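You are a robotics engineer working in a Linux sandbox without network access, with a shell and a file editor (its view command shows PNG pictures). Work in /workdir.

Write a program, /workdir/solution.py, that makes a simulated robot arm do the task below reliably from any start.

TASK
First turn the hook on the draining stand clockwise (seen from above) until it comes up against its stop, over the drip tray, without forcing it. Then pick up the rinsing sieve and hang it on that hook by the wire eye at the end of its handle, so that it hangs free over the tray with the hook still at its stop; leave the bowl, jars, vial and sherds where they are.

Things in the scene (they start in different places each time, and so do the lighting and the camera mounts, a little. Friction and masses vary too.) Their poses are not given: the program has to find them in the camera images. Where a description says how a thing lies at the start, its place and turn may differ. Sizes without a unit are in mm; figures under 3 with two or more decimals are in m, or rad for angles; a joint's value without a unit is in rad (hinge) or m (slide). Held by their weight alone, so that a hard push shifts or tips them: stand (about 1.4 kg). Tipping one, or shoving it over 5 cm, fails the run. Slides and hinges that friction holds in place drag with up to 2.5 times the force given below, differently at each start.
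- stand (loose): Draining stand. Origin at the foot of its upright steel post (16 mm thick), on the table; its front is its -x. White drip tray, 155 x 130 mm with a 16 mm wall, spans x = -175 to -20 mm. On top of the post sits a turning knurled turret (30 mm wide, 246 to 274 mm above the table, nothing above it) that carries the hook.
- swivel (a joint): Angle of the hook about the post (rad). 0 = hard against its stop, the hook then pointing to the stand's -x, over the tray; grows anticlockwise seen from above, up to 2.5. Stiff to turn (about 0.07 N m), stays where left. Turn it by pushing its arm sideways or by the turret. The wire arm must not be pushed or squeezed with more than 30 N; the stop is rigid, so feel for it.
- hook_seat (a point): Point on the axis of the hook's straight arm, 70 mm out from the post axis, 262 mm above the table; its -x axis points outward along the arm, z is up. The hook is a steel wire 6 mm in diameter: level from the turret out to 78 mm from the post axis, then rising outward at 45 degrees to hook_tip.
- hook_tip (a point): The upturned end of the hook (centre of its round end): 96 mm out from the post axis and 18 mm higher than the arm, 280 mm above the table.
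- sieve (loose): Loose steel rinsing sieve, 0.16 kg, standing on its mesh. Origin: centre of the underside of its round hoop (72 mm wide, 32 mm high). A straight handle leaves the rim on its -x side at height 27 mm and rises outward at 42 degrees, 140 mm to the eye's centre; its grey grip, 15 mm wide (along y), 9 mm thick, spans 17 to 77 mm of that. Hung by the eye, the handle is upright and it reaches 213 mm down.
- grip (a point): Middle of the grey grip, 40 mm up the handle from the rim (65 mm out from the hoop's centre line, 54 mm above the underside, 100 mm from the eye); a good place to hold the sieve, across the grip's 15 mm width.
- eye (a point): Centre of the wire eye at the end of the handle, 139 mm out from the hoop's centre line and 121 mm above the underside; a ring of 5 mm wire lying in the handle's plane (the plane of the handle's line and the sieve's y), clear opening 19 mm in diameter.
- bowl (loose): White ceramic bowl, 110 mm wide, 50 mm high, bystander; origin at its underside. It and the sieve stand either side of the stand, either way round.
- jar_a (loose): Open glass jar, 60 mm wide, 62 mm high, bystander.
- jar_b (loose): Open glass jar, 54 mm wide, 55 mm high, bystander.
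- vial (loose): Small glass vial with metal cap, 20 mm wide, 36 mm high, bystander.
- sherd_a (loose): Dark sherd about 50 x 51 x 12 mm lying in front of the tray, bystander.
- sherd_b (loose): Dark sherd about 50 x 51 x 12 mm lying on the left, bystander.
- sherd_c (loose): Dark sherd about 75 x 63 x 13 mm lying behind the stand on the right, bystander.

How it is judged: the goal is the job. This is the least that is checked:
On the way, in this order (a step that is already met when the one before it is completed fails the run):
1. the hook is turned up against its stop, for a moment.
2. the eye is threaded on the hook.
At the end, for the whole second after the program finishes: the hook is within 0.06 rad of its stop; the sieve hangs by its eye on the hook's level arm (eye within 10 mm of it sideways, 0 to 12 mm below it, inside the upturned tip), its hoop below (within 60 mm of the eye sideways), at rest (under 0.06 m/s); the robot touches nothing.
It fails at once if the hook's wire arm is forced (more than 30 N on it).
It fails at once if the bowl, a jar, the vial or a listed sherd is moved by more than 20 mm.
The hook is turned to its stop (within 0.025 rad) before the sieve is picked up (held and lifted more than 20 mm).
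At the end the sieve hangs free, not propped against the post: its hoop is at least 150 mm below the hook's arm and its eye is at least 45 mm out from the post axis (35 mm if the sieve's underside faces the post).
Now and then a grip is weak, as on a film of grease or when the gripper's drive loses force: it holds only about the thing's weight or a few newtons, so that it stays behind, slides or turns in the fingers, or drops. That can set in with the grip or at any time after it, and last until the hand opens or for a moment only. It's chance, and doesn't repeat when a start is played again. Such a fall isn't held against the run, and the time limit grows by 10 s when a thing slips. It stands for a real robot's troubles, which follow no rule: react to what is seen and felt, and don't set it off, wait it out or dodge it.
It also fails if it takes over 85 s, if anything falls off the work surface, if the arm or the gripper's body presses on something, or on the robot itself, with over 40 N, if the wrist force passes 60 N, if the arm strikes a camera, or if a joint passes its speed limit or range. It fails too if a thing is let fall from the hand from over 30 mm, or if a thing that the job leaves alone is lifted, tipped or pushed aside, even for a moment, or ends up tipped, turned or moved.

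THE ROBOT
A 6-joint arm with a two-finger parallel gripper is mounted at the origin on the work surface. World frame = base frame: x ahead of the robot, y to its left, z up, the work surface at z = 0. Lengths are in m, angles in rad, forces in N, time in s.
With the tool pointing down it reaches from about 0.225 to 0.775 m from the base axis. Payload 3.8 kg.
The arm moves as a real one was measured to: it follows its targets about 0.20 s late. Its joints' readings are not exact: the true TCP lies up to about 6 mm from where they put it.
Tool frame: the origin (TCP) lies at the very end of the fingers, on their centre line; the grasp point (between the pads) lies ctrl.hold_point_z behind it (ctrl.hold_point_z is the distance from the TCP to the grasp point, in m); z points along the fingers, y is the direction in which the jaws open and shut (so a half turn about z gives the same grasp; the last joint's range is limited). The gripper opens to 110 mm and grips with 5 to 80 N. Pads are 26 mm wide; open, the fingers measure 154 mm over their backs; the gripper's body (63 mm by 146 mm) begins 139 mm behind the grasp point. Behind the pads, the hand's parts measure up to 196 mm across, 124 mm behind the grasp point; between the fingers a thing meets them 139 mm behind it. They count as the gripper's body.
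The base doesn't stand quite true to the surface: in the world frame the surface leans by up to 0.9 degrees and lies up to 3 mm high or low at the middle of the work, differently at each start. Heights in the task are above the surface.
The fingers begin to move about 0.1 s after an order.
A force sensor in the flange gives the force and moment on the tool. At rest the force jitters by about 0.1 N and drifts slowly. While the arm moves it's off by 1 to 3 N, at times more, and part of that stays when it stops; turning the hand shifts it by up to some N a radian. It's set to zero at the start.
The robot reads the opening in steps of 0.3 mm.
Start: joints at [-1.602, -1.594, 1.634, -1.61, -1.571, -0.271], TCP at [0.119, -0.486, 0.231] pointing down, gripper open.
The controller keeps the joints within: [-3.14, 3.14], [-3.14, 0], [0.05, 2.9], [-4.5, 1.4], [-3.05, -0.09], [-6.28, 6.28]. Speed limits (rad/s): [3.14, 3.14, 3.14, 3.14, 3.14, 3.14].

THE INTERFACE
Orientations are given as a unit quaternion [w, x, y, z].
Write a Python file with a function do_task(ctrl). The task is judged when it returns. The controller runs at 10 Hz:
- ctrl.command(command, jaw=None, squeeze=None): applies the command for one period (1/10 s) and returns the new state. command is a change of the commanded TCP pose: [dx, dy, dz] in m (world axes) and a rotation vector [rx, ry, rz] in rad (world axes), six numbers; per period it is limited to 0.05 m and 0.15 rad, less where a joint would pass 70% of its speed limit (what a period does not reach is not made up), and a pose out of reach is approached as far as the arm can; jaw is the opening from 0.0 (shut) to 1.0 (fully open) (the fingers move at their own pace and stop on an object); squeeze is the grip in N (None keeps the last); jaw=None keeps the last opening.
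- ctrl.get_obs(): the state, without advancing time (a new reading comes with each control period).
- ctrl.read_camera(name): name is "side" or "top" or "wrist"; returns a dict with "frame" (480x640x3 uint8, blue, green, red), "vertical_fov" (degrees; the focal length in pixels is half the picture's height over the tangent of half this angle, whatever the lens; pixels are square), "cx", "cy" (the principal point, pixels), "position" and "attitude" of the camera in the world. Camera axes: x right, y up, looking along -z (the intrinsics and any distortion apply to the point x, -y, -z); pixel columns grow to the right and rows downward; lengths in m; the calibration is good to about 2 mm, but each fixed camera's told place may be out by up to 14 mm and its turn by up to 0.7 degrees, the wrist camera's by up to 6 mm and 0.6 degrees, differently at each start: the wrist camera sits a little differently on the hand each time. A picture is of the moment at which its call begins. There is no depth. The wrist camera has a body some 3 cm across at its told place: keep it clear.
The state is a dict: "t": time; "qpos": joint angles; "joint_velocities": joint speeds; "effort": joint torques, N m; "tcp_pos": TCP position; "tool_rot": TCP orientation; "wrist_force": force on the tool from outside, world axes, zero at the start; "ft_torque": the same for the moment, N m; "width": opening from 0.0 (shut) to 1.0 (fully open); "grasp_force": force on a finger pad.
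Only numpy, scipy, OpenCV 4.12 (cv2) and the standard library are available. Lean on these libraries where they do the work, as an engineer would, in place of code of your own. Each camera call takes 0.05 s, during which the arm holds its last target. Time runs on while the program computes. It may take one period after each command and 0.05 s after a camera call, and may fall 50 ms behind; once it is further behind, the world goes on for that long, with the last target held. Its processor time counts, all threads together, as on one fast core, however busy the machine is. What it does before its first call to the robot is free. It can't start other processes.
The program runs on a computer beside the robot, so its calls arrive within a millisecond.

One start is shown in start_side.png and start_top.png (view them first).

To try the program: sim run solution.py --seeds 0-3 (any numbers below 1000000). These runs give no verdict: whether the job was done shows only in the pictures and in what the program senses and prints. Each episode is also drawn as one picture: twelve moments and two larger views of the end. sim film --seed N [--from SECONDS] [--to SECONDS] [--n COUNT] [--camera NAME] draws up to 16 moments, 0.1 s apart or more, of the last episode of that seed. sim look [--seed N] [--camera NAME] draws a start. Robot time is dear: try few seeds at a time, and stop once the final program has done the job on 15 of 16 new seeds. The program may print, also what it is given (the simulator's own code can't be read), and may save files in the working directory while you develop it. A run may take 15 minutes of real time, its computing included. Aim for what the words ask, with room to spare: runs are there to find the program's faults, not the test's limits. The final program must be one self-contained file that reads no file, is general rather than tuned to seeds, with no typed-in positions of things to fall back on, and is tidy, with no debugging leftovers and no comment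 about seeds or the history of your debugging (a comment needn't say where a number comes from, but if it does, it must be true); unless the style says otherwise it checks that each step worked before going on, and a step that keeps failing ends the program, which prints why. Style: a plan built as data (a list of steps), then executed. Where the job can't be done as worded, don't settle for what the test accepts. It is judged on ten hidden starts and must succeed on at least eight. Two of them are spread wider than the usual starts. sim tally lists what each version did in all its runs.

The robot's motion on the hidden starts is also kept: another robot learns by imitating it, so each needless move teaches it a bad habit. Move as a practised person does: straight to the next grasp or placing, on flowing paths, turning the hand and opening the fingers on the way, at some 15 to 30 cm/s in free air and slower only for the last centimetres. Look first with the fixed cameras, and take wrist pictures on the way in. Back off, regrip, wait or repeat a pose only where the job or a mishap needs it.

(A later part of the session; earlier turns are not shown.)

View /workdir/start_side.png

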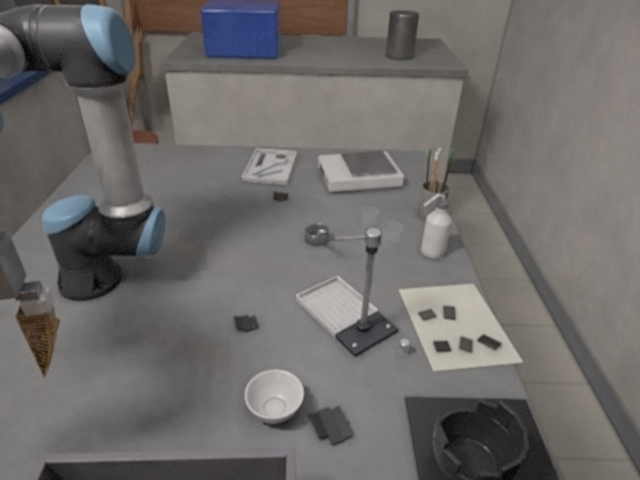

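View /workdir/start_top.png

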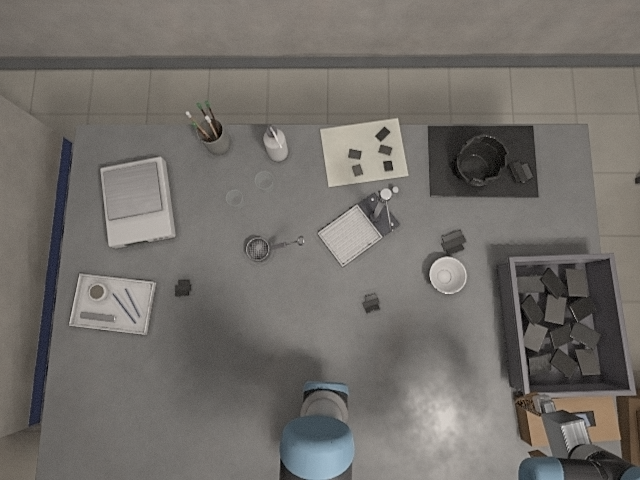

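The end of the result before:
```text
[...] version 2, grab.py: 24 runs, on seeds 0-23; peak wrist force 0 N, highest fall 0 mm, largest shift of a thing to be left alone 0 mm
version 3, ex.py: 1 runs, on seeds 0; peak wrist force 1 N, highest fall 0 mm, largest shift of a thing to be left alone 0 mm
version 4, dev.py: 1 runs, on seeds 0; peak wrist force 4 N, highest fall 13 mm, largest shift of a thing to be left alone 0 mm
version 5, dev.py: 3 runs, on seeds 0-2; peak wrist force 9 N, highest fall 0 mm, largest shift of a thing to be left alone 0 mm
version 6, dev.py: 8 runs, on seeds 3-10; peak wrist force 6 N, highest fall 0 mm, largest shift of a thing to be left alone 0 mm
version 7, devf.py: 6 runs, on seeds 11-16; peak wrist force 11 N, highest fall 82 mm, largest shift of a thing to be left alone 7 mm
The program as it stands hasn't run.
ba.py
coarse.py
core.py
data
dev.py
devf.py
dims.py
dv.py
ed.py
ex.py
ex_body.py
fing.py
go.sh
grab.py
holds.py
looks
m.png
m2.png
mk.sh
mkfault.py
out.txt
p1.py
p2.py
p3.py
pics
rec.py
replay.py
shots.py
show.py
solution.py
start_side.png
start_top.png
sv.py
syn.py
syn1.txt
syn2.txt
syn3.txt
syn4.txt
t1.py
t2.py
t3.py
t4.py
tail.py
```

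```bash
cd /workdir && sed -n 318,560p solution.py
```

```bash
cd /workdir && sed -n 560,760p solution.py; cat ed.py tail.py rec.py
```

```text
    def track(self, view, search=0.0):
        """Fit the estimate to a wrist picture. Returns whether the stand was seen, and whether its hook was."""
        start = self.p.copy()
        if search:
            frame = self.frame()
            turned = [frame @ pose(rotvec=angle * Z) for angle in steps(4 * search, 0.04)]
            _, rough = view.best_pose(moved(inv(frame), self.model(start)[::2]), turned, flat_shifts(search, search / 8), 1.5)
            start[:6] = nudge_between(self.anchor, rough, ARM_HEIGHT * Z)
        p, matched = fit(lambda q: [self.model(q)], [view], start, self.spread, [5, 3, 2, 2])
        if matched.sum() < 30:
            return False, False
        self.p = p
        return True, matched[-len(HOOK):].sum() > 5


def find_stand(top, side):
    """Match the white tray and its dark foot plate at all places and turns, then find the hook."""
    cell, half, middle = 0.007, 19, np.array([-0.06, 0, 0])
    grid = table_grid(cell, 0.014)
    plan = sample(cv2.GaussianBlur(top.image, (0, 0), 1.0), top.project(grid)[0])
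    features = np.dstack([direction_field(gradient_of(plan), 6.0, 0.7), np.tanh((plan - np.median(plan)) / 30)])
    floor, plate = (flat_shifts(0.05, 0.01) * (size, 1, 0) + (x, 0, 0) for x, size in [(-0.1, 1.2), (0.018, 0.45)])
    yaws = np.radians(np.arange(0, 360, 7.5))
    scores = []
    for yaw in yaws:
        turned = pose(rotvec=yaw * Z) @ pose(-middle)
        outline = moved(turned, BASE)
        doubled = 2 * np.arctan2(outline[:, 4], outline[:, 3])
        template = np.zeros((2 * half + 1, 2 * half + 1, 3), np.float32)
        for points, channel, value in [(outline, 0, -np.cos(doubled)), (outline, 1, -np.sin(doubled)),
                                       (apply(turned, floor), 2, 0.2), (apply(turned, plate), 2, -0.2)]:
            column, row = (np.round(points[:, :2] / cell).astype(int) + half).T
            np.add.at(template, (row, column, channel), value / len(points))
        scores.append(cv2.matchTemplate(features, template, cv2.TM_CCORR))
    turn, row, column = np.unravel_index(np.argmax(scores), np.shape(scores))
    rough = [pose(grid[row + half, column + half] * (1, 1, 0), (yaws[turn] + angle) * Z) @ pose(-middle) for angle in steps(0.12, 0.02)]
    score, anchor = top.best_pose(np.vstack([BASE, TURRET]), rough, flat_shifts(0.012, 0.002))
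    if score < 0.3:
        raise Mishap("the stand is not in the top picture")
    stand = Stand(anchor)
    _, from_side = side.best_pose(np.vstack([BASE, POST, TURRET]), [anchor], flat_shifts(0.033, 0.003)[:, [0, 2, 1]])
    stand.vote_swivel(top, top.best_pose(TURRET, [anchor], flat_shifts(0.008, 0.001))[1], 0.5)
    stand.vote_swivel(side, from_side, 0.5)
    return stand


def find_sieve(top, side):
    """The eye shows as a small spot of texture and the mesh as a filled disc of it: look for
    a disc at the right distance from each spot, and try the sieve's outline on the best pairs."""
    texture = top.texture()
    grid = table_grid(0.004, EYE[2])
    plan = sample(texture, top.project(grid)[0])
    spot = cv2.GaussianBlur(plan, (0, 0), 2.2) - cv2.GaussianBlur(plan, (0, 0), 6.6)
    busy = np.clip((cv2.GaussianBlur(texture, (0, 0), 1.0) - 0.2) / 0.6, 0, 1)
    turns = [pose(rotvec=yaw * Z) @ pose(-EYE) for yaw in np.radians(np.arange(0, 360, 3))]
    probes = np.array([apply(T, np.vstack([MESH_PROBES, CLEAR_PROBES])) for T in turns])
    pairs = []
    for index in peaks_of(spot, 9, 60):
        values = sample(busy, top.project(probes + grid[index])[0])
        disc = values[:, :len(MESH_PROBES)].mean(1) - values[:, len(MESH_PROBES):].mean(1)
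        pairs.append((disc.max() + min(spot[index], 1) / 3, pose(grid[index]) @ turns[disc.argmax()]))
    candidates = []
    for likeness, rough in sorted(pairs, key=lambda pair: -pair[0])[:8]:
        turned = [rough @ nudge(np.r_[0, 0, 0, angle * Z], EYE) for angle in steps(0.12, 0.02)]
        score, found = top.best_pose(SIEVE, turned, flat_shifts(0.008, 0.002))
        second, _ = side.best_pose(SIEVE, [found], flat_shifts(0.036, 0.003))
        candidates.append((1.5 * score + second / 2 + likeness, found))
    score, found = max(candidates, key=lambda c: c[0])
    if score < 1.2:
        raise Mishap("the sieve is not in the top picture")
    return found


STANDING_SPREAD = [0.02, 0.02, 0.004, 0.012, 0.012, 0.2]     # how far the sieve may be from where it is expected
FALLEN_SPREAD = [0.02, 0.02, 0.01, 0.15, 0.15, 0.2]


def fit_sieve(view, rough, anchor, spread):
    """Refine a rough pose, held to anchor by spread. Returns it and the share of the outline matched."""
    start = nudge_between(anchor, rough, GRIP)
    p, matched = fit(lambda q: [moved(anchor @ nudge(q, GRIP), SIEVE)], [view], start, spread, [5, 3, 2, 2])
    return anchor @ nudge(p, GRIP), matched.mean()


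def find_fallen_sieve(view, near, radius):
    """Look for the sieve round a point in a wrist picture, allowing for it to lean on something.
    Returns its pose, or None."""
    busy = np.clip((cv2.GaussianBlur(view.texture(), (0, 0), 1.5) - 0.2) / 0.8, 0, 1)
    middle, shifts = near * (1, 1, 0), flat_shifts(radius, 0.004)
    places = middle + shifts
    likeness = (view.support([moved(pose(middle), RIM[::2])], shifts, 1.5)[0].mean(1)
                + sample(busy, view.project(places[:, None] + MESH_PROBES[:12])[0]).mean(1))
    size = round(len(places) ** 0.5)
    leans = [pose(HOOP, np.cross(Z, towards)) @ pose(-HOOP) for towards in flat_shifts(0.48, 0.12) if norm(towards) < 0.5]
    attitudes = [pose(rotvec=yaw * Z) @ lean for yaw in np.radians(np.arange(0, 360, 4)) for lean in leans]
    models = np.array([moved(T, SIEVE[::2]) for T in attitudes])
    results = []
    for row, column in peaks_of(likeness.reshape(size, size), 9, 2):
        place = places[row * size + column]
        scores = view.support(moved(pose(place), models), blur=2.0)[:, 0].mean(1)
        for i in np.argsort(-scores)[:10]:
            _, rough = view.best_pose(SIEVE, [pose(place) @ attitudes[i]], flat_shifts(0.009, 0.003), 1.5)
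            found, _ = fit_sieve(view, rough, rough, FALLEN_SPREAD)
            mesh = sample(busy, view.project(apply(found, MESH_PROBES[:12]))[0]).mean()
            support = view.support([moved(found, SIEVE)])[0, 0]
            if mesh > 0.8 and support.mean() > 0.48 and support[-len(RING):].mean() > 0.3:
                results.append((support.mean(), found))
    return max(results, key=lambda result: result[0])[1] if results else None


def free_places(top):
    """Points on the table, at a comfortable reach, with no edge in the top picture near them."""
    cell = 0.005
    grid = table_grid(cell, 0.0)
    edges = cv2.dilate(norm(gradient_of(cv2.GaussianBlur(top.image, (0, 0), 1.2)), axis=-1), None)
    room = cell * cv2.distanceTransform(np.uint8(sample(edges, top.project(grid)[0]) < 3.0), cv2.DIST_L2, 5)
    reach = norm(grid, axis=-1)
    return grid[::4, ::4][((room > 0.075) & (reach > 0.34) & (reach < 0.55))[::4, ::4]]


# ---------------------------------------------------------------- the arm

PERIOD = 0.1
TURN_RATE, JOINT_RATE = 1.35, 1.8       # rad/s, both under the controller's limits
FAST, STEADY, CAREFUL, CREEP = 0.28, 0.14, 0.05, 0.014      # m/s
LINKS = [pose((a, 0, d), twist * X) for a, d, twist in [      # Denavit-Hartenberg rows, ending at the TCP
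    (0, 0.1625, np.pi / 2), (-0.425, 0, 0), (-0.3922, 0, 0), (0, 0.1333, np.pi / 2), (0, 0.0997, -np.pi / 2), (0, 0.3408, 0)]]
DOWN = pose(rotvec=np.pi * X)


def hand_pose(way):
    """Tool pose for a waypoint: x, y, z, then yaw, tilt and roll from pointing straight down."""
    return pose(way[:3], Rotation.from_euler("ZYX", way[3:]).as_rotvec()) @ DOWN


def waypoint(tool, near_yaw):
    """Waypoint for a tool pose, with its yaw wound to the nearest of near_yaw."""
    yaw, tilt, roll = Rotation.from_matrix((tool @ DOWN)[:3, :3]).as_euler("ZYX")
    return np.r_[tool[:3, 3], near_yaw + wrap(yaw - near_yaw), tilt, roll]


def kinematics(joints):
    """Tool pose and Jacobian."""
    T, frames = pose(rotvec=np.pi * Z), []
    for angle, link in zip(joints, LINKS):
        frames.append(T)
        T = T @ pose(rotvec=angle * Z) @ link
    axes, origins = np.array(frames)[:, :3, 2], np.array(frames)[:, :3, 3]
    return T @ pose(rotvec=np.pi / 2 * Z), np.vstack([np.cross(axes, T[:3, 3] - origins).T, axes.T])


def change(A, B):
    return np.r_[B[:3, 3] - A[:3, 3], turn_between(A, B)]


def joint_change(jacobian, twist):
    return jacobian.T @ np.linalg.solve(jacobian @ jacobian.T + 1e-5 * np.eye(6), twist)


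def hand_solids(opening):
    """The fingers, their carriers and the body as convex solids in the tool frame."""
    def slab(half_x, profile):
        return np.array([(x, y, z) for x in (-half_x, half_x) for y, z in profile])

    gap = opening / 2
    finger = slab(0.0135, [(gap, -0.004), (gap + 0.008, -0.004), (gap + 0.026, -0.06), (gap + 0.04, -0.125), (gap - 0.001, -0.125)])
    carrier = slab(0.016, [(gap + 0.005, -0.12), (gap + 0.045, -0.12), (gap + 0.045, -0.17), (gap + 0.005, -0.17)])
    body = slab(0.029, [(-0.073, -0.169), (0.073, -0.169), (0.073, -0.2), (-0.073, -0.2)])
    return [finger, finger * (1, -1, 1), carrier, carrier * (1, -1, 1), body]


class Arm:
    """A lead point runs along a route, and the arm is sent its running mean, which rounds the
    corners and the changes of speed. The mean carries over, so one route flows into the next."""

    def __init__(self, ctrl):
        self.ctrl, self.state = ctrl, ctrl.get_obs()
        self.jaw = self.squeeze = self.camera = None
        self.ticks = 0
        self.sent = self.tool
        self.lead = waypoint(self.tool, yaw_of(self.tool))
        self.halt()

    @property
    def tool(self):
        return pose_from_quat(self.state["tcp_pos"], self.state["tool_rot"])

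    @property
    def opening(self):
        return self.state["width"] * FULL_OPENING

    def set_jaw(self, opening, squeeze=None):
        self.jaw, self.squeeze = opening / FULL_OPENING, squeeze

    def halt(self):
        """Drop the rest of the route. At a creep, also take back what the arm still lags behind."""
        creeping = norm(change(self.sent, self.tool)[:3]) < 0.015
        self.lead = waypoint(self.tool if creeping else self.sent, self.lead[3])
        self.joints = np.array(self.state["qpos"])
        self.recent = deque([self.lead] * 4, maxlen=4)

    def tick(self):
        self.recent.append(self.lead)
        target = hand_pose(np.mean(self.recent, axis=0))
        step = change(self.sent, target)
        step /= max(1, norm(step[:3]) / 0.048, norm(step[3:]) / 0.145)
        self.sent = pose(self.sent[:3, 3] + step[:3], step[3:]) @ pose(rotvec=Rotation.from_matrix(self.sent[:3, :3]).as_rotvec())
        self.state = self.ctrl.command(step, jaw=self.jaw, squeeze=self.squeeze)
        self.ticks += 1

    def advance(self, goal, speed, budget):
        """Move the lead towards goal for at most budget seconds; returns the time it needs in all."""
        here, jacobian = kinematics(self.joints)
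        self.joints = self.joints + joint_change(jacobian, change(here, hand_pose(self.lead)))
        twist = change(hand_pose(self.lead), hand_pose(self.lead + 0.01 * (goal - self.lead))) / 0.01
        need = max(norm(twist[:3]) / speed, norm(twist[3:]) / TURN_RATE,
                   np.abs(joint_change(jacobian, twist)).max() / JOINT_RATE, 1e-9)
        self.lead = self.lead + min(1, budget / need) * (goal - self.lead)
        return need

    def follow(self, route, watch=lambda: False, within=None):
        """Follow route(), a list of (waypoint, speed) that is asked for anew in every period.
        With within, go on until the arm is that near its end. Returns True if watch() stopped it."""
        leg, waited = 0, 0
        while True:
            legs, budget = route(), PERIOD
            while budget > 0 and leg < len(legs):
                budget -= self.advance(*legs[leg], budget)
                leg += budget >= 0
            if budget == PERIOD:
                self.advance(*legs[-1], budget)
                waited += 1
            self.tick()
            if watch():
                return True
            if leg == len(legs) and (within is None or norm(self.state["tcp_pos"] - legs[-1][0][:3]) < within):
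                return False
            if waited == 10:        # at rest but not there: the controller has cut a command short
                self.sent = self.tool
            if waited > 20:
                raise Mishap("the arm does not get to its goal")

    def move(self, legs, *arguments, **options):
```

```text
    def move(self, legs, *arguments, **options):
        return self.follow(lambda: legs, *arguments, **options)

    def wait_for(self, condition, seconds):
        for _ in range(round(seconds / PERIOD)):
            self.tick()
            if condition():
                return True
        return False

    def look(self):
        """A wrist picture, with the hand masked out, and the tool's pose at that moment."""
        self.state = self.ctrl.get_obs()
        view, tool = View(self.ctrl.read_camera("wrist"), noise=2.0), self.tool
        view.camera = tool @ self.camera
        view.hide([apply(tool, solid) for solid in hand_solids(self.opening)])
        return view, tool

    def would_see(self, model):
        """Whether most of a model is in the wrist camera's field, above the gripper's body."""
        local = apply(inv(self.tool @ self.camera), model[:, :3])
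        slope = local[:, :2] / np.maximum(local[:, 2:], 1e-3)
        return np.mean((np.abs(slope[:, 0]) < 0.9) & (slope[:, 1] > -0.66) & (slope[:, 1] < 0.45)) > 0.7


# ---------------------------------------------------------------- the steps

HOVER = 0.062           # height of the fingertips over the hook's arm when they pass above the stand
PUSH_OUT, PUSH_DEPTH, STRADDLE = 0.075, -0.016, 0.036
OPEN_FOR_GRIP, SQUEEZE = 0.050, 45
SLEEVE_HELD, EMPTY = 0.008, 0.002       # openings under which the grey grip, or everything, is out of the fingers
STANDOFF = 0.13         # the fingertips come in this far above the grip, which is over the eye
HANGING_TILT, SEAT_OUT = np.radians(50.5), 0.063
# The eye's way on to the hook: out from the post, above the arm, the sieve's tilt, speed.
APPROACH = [(0.150, 0.052, np.radians(25), FAST), (0.124, 0.044, np.radians(30), STEADY), (0.110, 0.032, np.radians(32), 0.07)]
THREAD = [(0.096, 0.017, np.radians(36), 0.06), (0.080, 0.000, np.radians(44), 0.06),
          (0.073, -0.002, HANGING_TILT, 0.06), (SEAT_OUT, -0.005, HANGING_TILT, 0.04)]
# Ways for the sieve to slip: it pivots between the pads and slides along its handle.
SLIPS = [nudge(np.r_[0, 0, 0, pitch * Y], GRIP) @ pose(-slide * ALONG)
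         for pitch in np.arange(-0.15, 0.7, 0.025) for slide in np.arange(-0.006, 0.06, 0.006)]
EYE_END = np.vstack([ROD[4:], RING])
SLIPPED_EYES = np.array([moved(slip, EYE_END) for slip in SLIPS])


def distance_to_segment(points, a, b):
    along = np.clip((points - a) @ (b - a) / ((b - a) @ (b - a)), 0, 1)
    return norm(points - a - along[..., None] * (b - a), axis=-1)


def detour(start, goal, centre, radius):
    """Points from start to goal that keep outside a circle, on its side towards the robot."""
    facing = np.arctan2(*-centre[::-1])
    first, last = (facing + wrap(np.arctan2(*(end - centre)[::-1]) - facing) for end in (start, goal))
    sense = np.sign(last - first)
    first += sense * np.arccos(min(1, radius / norm(start - centre)))
    last -= sense * np.arccos(min(1, radius / norm(goal - centre)))
    angles = np.linspace(first, last, 8) if sense * (last - first) > 0 else []
    return np.array([start, *(centre + radius * np.array([np.cos(a), np.sin(a)]) for a in angles), goal])


def hide_sieve(view, sieve):
    uv, _, half = view.trace(moved(sieve, np.vstack([ROD, RING])))
    for centre, radius in zip(uv.astype(int), half.astype(int)):
        cv2.circle(view.clear, tuple(centre), int(radius) + 4, 0, -1)
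    view.hide([apply(sieve, HOOP_CORNERS), apply(sieve, SLEEVE[:, :3])])


class Job:
    """What is known of the scene, and the steps that the plan is made of."""

    def __init__(self, ctrl):
        self.ctrl, self.arm = ctrl, Arm(ctrl)
        self.stand = None
        self.front_yaw = None   # the hand's yaw when it faces the hook at its stop
        self.drags = deque(maxlen=9)    # the pad's force while it was turning the hook
        self.places = None      # free spots to put the sieve down
        self.sieve = None       # the sieve's pose in the world, when last seen out of the hand
        self.spread = STANDING_SPREAD
        self.gripped = None     # its pose in the tool frame as it was gripped ...
        self.held = None        # ... and as it is now; None when it is not in the hand
        self.sightings = 0      # wrist pictures of the hook since the sieve was gripped
        self.doubts = 0         # pictures in a row that did not show the eye where it should be

    def survey(self):
        top, side = View(self.ctrl.read_camera("top"), 4.0), View(self.ctrl.read_camera("side"), 2.0)
        if self.arm.camera is None:
            self.arm.camera = calibrate_wrist(self.ctrl.read_camera("wrist"), self.arm.tool)
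        self.stand = find_stand(top, side)
        self.front_yaw = yaw_of(self.stand.hook_frame(0)) % (2 * np.pi)
        self.sieve = find_sieve(top, side)
        self.places = free_places(top)

    def clearance(self, tool, opening):
        """Room between the hand, taken as a few boxes, and the post and hook."""
        gap = opening / 2
        boxes = np.array([[(-0.014, -gap - 0.016, -0.03), (0.014, gap + 0.016, 0)],         # fingertips
                          [(-0.016, -gap - 0.040, -0.14), (0.016, gap + 0.040, -0.03)],     # fingers
                          [(-0.032, -max(0.073, gap + 0.043), -0.24), (0.032, max(0.073, gap + 0.043), -0.14)],
                          [(-0.098, -0.028, -0.245), (-0.03, 0.013, -0.2)],                 # camera
                          [(-0.05, -0.05, -0.40), (0.05, 0.05, -0.24)]])                    # wrist
        parts = self.stand.model(self.stand.p)[len(BASE):]
        local = apply(inv(tool), parts[:, :3])[:, None]
        outside = np.maximum(boxes[:, 0] - local, local - boxes[:, 1])
        return ((norm(np.maximum(outside, 0), axis=-1) + np.minimum(outside.max(-1), 0)).min(1) - parts[:, 6]).min()

    def way_over_stand(self, goal, opening):
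        """Legs to put before goal: none if the straight way is clear, else stay high for long enough."""
        start = self.arm.lead
        for share in np.linspace(0, 1, 9):
            via = start + share * (goal - start)
            via[2] = max(start[2], goal[2])
            if min(self.clearance(hand_pose(way), opening) for way in np.linspace(via, goal, 14)[1:-1]) > 0.03:
                break
        return [(via, FAST)] if share else []

    # ---- turning the hook

    def over_hook(self, swivel, height, aside=0.0):
        """Waypoint with the hook's wire running between the pads, aside from their middle. The hand is
        skewed a little, so that a pad meets the wire with its outer edge, where the push is lightest."""
        yaw = self.front_yaw + wrap(yaw_of(self.stand.hook_frame(0)) - self.front_yaw) + swivel - 0.06
        return np.r_[apply(self.stand.hook_frame(swivel), (PUSH_OUT, -aside, height)), yaw, 0, 0]

    def straddle_hook(self):
        arm, stand = self.arm, self.stand
        start, sightings = arm.lead, 0

        def watch():
            nonlocal sightings
            if arm.ticks % 2 == 0 and arm.would_see(stand.model(stand.p)) and arm.tool[2, 3] > ARM_HEIGHT + 0.03:
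                view, _ = arm.look()
                before = stand.swivel
                if stand.track(view, 0.008 if sightings else 0.032)[0]:
                    stand.vote_swivel(view, stand.frame())
                    seen = all(stand.track(view))
                    sightings = seen + (sightings if abs(stand.swivel - before) < 0.1 else 0)

        def route():
            above = self.over_hook(stand.swivel, HOVER)
            back = (start - above)[:2]
            return [(above + np.r_[0.06 * back / max(norm(back), 0.06), 0.005, 0, 0, 0], FAST), (above, 0.18)]

        arm.set_jaw(STRADDLE)
        arm.follow(route, watch)
        if sightings < 2:
            arm.follow(lambda: route()[1:], watch, within=0.01)
            if not arm.wait_for(lambda: watch() or sightings >= 2, 1.0):
                raise Mishap("the wrist camera does not see the hook")
        arm.follow(lambda: [(self.over_hook(stand.swivel, 0.035), 0.08), (self.over_hook(stand.swivel, PUSH_DEPTH), 0.11)], watch)

    def push_hook_to_stop(self):
        """Sweep the hook round with one pad, then creep until the pad's force rises above the drag."""
        arm, stand = self.arm, self.stand
        aside, first = STRADDLE / 2 - WIRE, stand.swivel

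        def pushed_to():
            x, y, _ = apply(inv(stand.hook_frame(0)), arm.tool[:3, 3])
            return np.arctan2(y, x) + np.arctan2(aside, PUSH_OUT)

        def watch():
            if arm.state["grasp_force"] > 0.1:
                self.drags.append(arm.state["grasp_force"])
            if arm.ticks % 3 == 0 and 0.2 < pushed_to() < first - 0.1:
                stand.p[6] = pushed_to()
                stand.track(arm.look()[0], 0.004)

        def stopped():
            drag = np.median(self.drags) if self.drags else 1.0
            return pushed_to() < 0.1 and arm.state["grasp_force"] > drag + 0.25

        angles = np.linspace(first, min(0.08, first), 12)
        arm.follow(lambda: [(self.over_hook(angle, PUSH_DEPTH, aside), 0.11) for angle in angles], watch)
        felt = arm.move([(self.over_hook(angle, PUSH_DEPTH, aside), CREEP) for angle in (0, -0.07, -0.14)], stopped, within=0.001)
        end = pushed_to()
        arm.halt()
        arm.move([(self.over_hook(end, PUSH_DEPTH + 0.004, aside - 0.008), CAREFUL), (self.over_hook(end, HOVER, aside - 0.008), 0.18)])
        stand.p[6], stand.votes[:] = 0, 0
        seen = all(stand.track(arm.look()[0], 0.008))
        if not seen or abs(stand.swivel) > (0.025 if felt else 0.012):
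            raise Mishap(f"the hook is not seen at its stop ({stand.swivel:.3f} rad)")
        stand.fix_at_stop()

    # ---- picking up the sieve

    def reach_for_sieve(self):
        arm = self.arm
        anchor, sightings = self.sieve, 0

        def watch():
            nonlocal sightings
            near = norm(arm.tool[:2, 3] - self.sieve[:2, 3]) < 0.18 and arm.tool[2, 3] > 0.065
            if arm.ticks % 2 == 0 and near and arm.would_see(moved(self.sieve, SIEVE)):
                view, _ = arm.look()
                size = 0.008 if sightings else 0.03
                turned = [self.sieve @ nudge(np.r_[0, 0, 0, angle * Z], GRIP) for angle in steps(4 * size, 0.04)]
                _, rough = view.best_pose(SIEVE, turned, flat_shifts(size, size / 7), 1.5)
                found, matched = fit_sieve(view, rough, anchor, self.spread)
                if matched > 0.5:
                    self.sieve, sightings = found, sightings + 1

        def backed(distance):
class F:
    def __init__(s,n): s.n=n; s.s=open(n).read()
    def rep(s,a,b):
        assert a in s.s,a
        s.s=s.s.replace(a,b)
    def between(s,a,b,new):
        i=s.s.index(a); j=s.s.index(b,i); s.s=s.s[:i]+new+s.s[j:]
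    def save(s): open(s.n,'w').write(s.s)

# ---- dev instrumentation
def _instrument(verbose):
    import functools
    now=lambda j: round(j.arm.state['t'],2)
    def wrapstep(f):
        @functools.wraps(f)
        def g(j):
            t=now(j)
            try: return f(j)
            finally:
                x=''
                if f.__name__ in('straddle_hook','push_hook_to_stop','carry_to_hook'): x=(j.stand.p*1000).round(1)
                if f.__name__ in('thread_eye',) : x=(j.eye_by_hook()*1000).round(1)
                if f.__name__ in('grip_sieve','carry_to_hook','thread_eye') and j.held is not None: x=f'{x} eye in hand {(apply(j.held,EYE)*1000).round(1)} w{j.arm.opening*1000:.1f}'
                if f.__name__ in('reach_for_sieve','find_sieve_again'): x=f'{(j.sieve[:3,3]*1000).round(1)} {j.sieve[:3,2].round(2)}'
                if f.__name__=='confirm_hanging': x=(apply(inv(j.stand.hook_frame(0))@j.sieve,[EYE,HOOP])*1000).round(1).ravel()
                if f.__name__ not in('survey','release','confirm_hook_at_stop'): print(f' {t}-{now(j)} {f.__name__} {x}')
        return g
    W={}
    w=lambda f: W.setdefault(f,wrapstep(f))
    for i,s in enumerate(PLAN): PLAN[i]=s._replace(action=w(s.action),recovery=[w(r) for r in s.recovery],resume=w(s.resume))
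_task=do_task
def do_task(c):
    import traceback
    np.set_printoptions(suppress=True,linewidth=170)
    c=Rec(FAULT(c) if 'FAULT' in globals() else c); _instrument(False)
    try: _task(c)
    except Exception: print(traceback.format_exc())
    print(' grip forces',sorted({round(o['grasp_force']) for _,j,_,o in c.log if j==0}))
    c.save()
import pickle,os,time
class Rec:
    def __init__(s,c): s.c=c; s.hold_point_z=c.hold_point_z; s.log=[]; s.shots=[]; s.notes=[]
    def get_obs(s): return s.c.get_obs()
    def command(s,command,jaw=None,squeeze=None):
        o=s.c.command(command,jaw=jaw,squeeze=squeeze); s.log.append((list(command),jaw,squeeze,o)); return o
    def read_camera(s,n):
        o=s.c.get_obs(); d=s.c.read_camera(n); s.shots.append((n,len(s.log),o,dict(d),None)); return d
    def save(s):
        if len(s.shots)>70:
            for x in s.shots: x[3]['frame']=cv2.imencode('.png',x[3]['frame'])[1]
        f=f'tmp_{os.getpid()}.pkl'; pickle.dump(dict(log=s.log,shots=s.shots,notes=s.notes),open('/workdir/data/'+f,'wb')); print('FILE',f)
```

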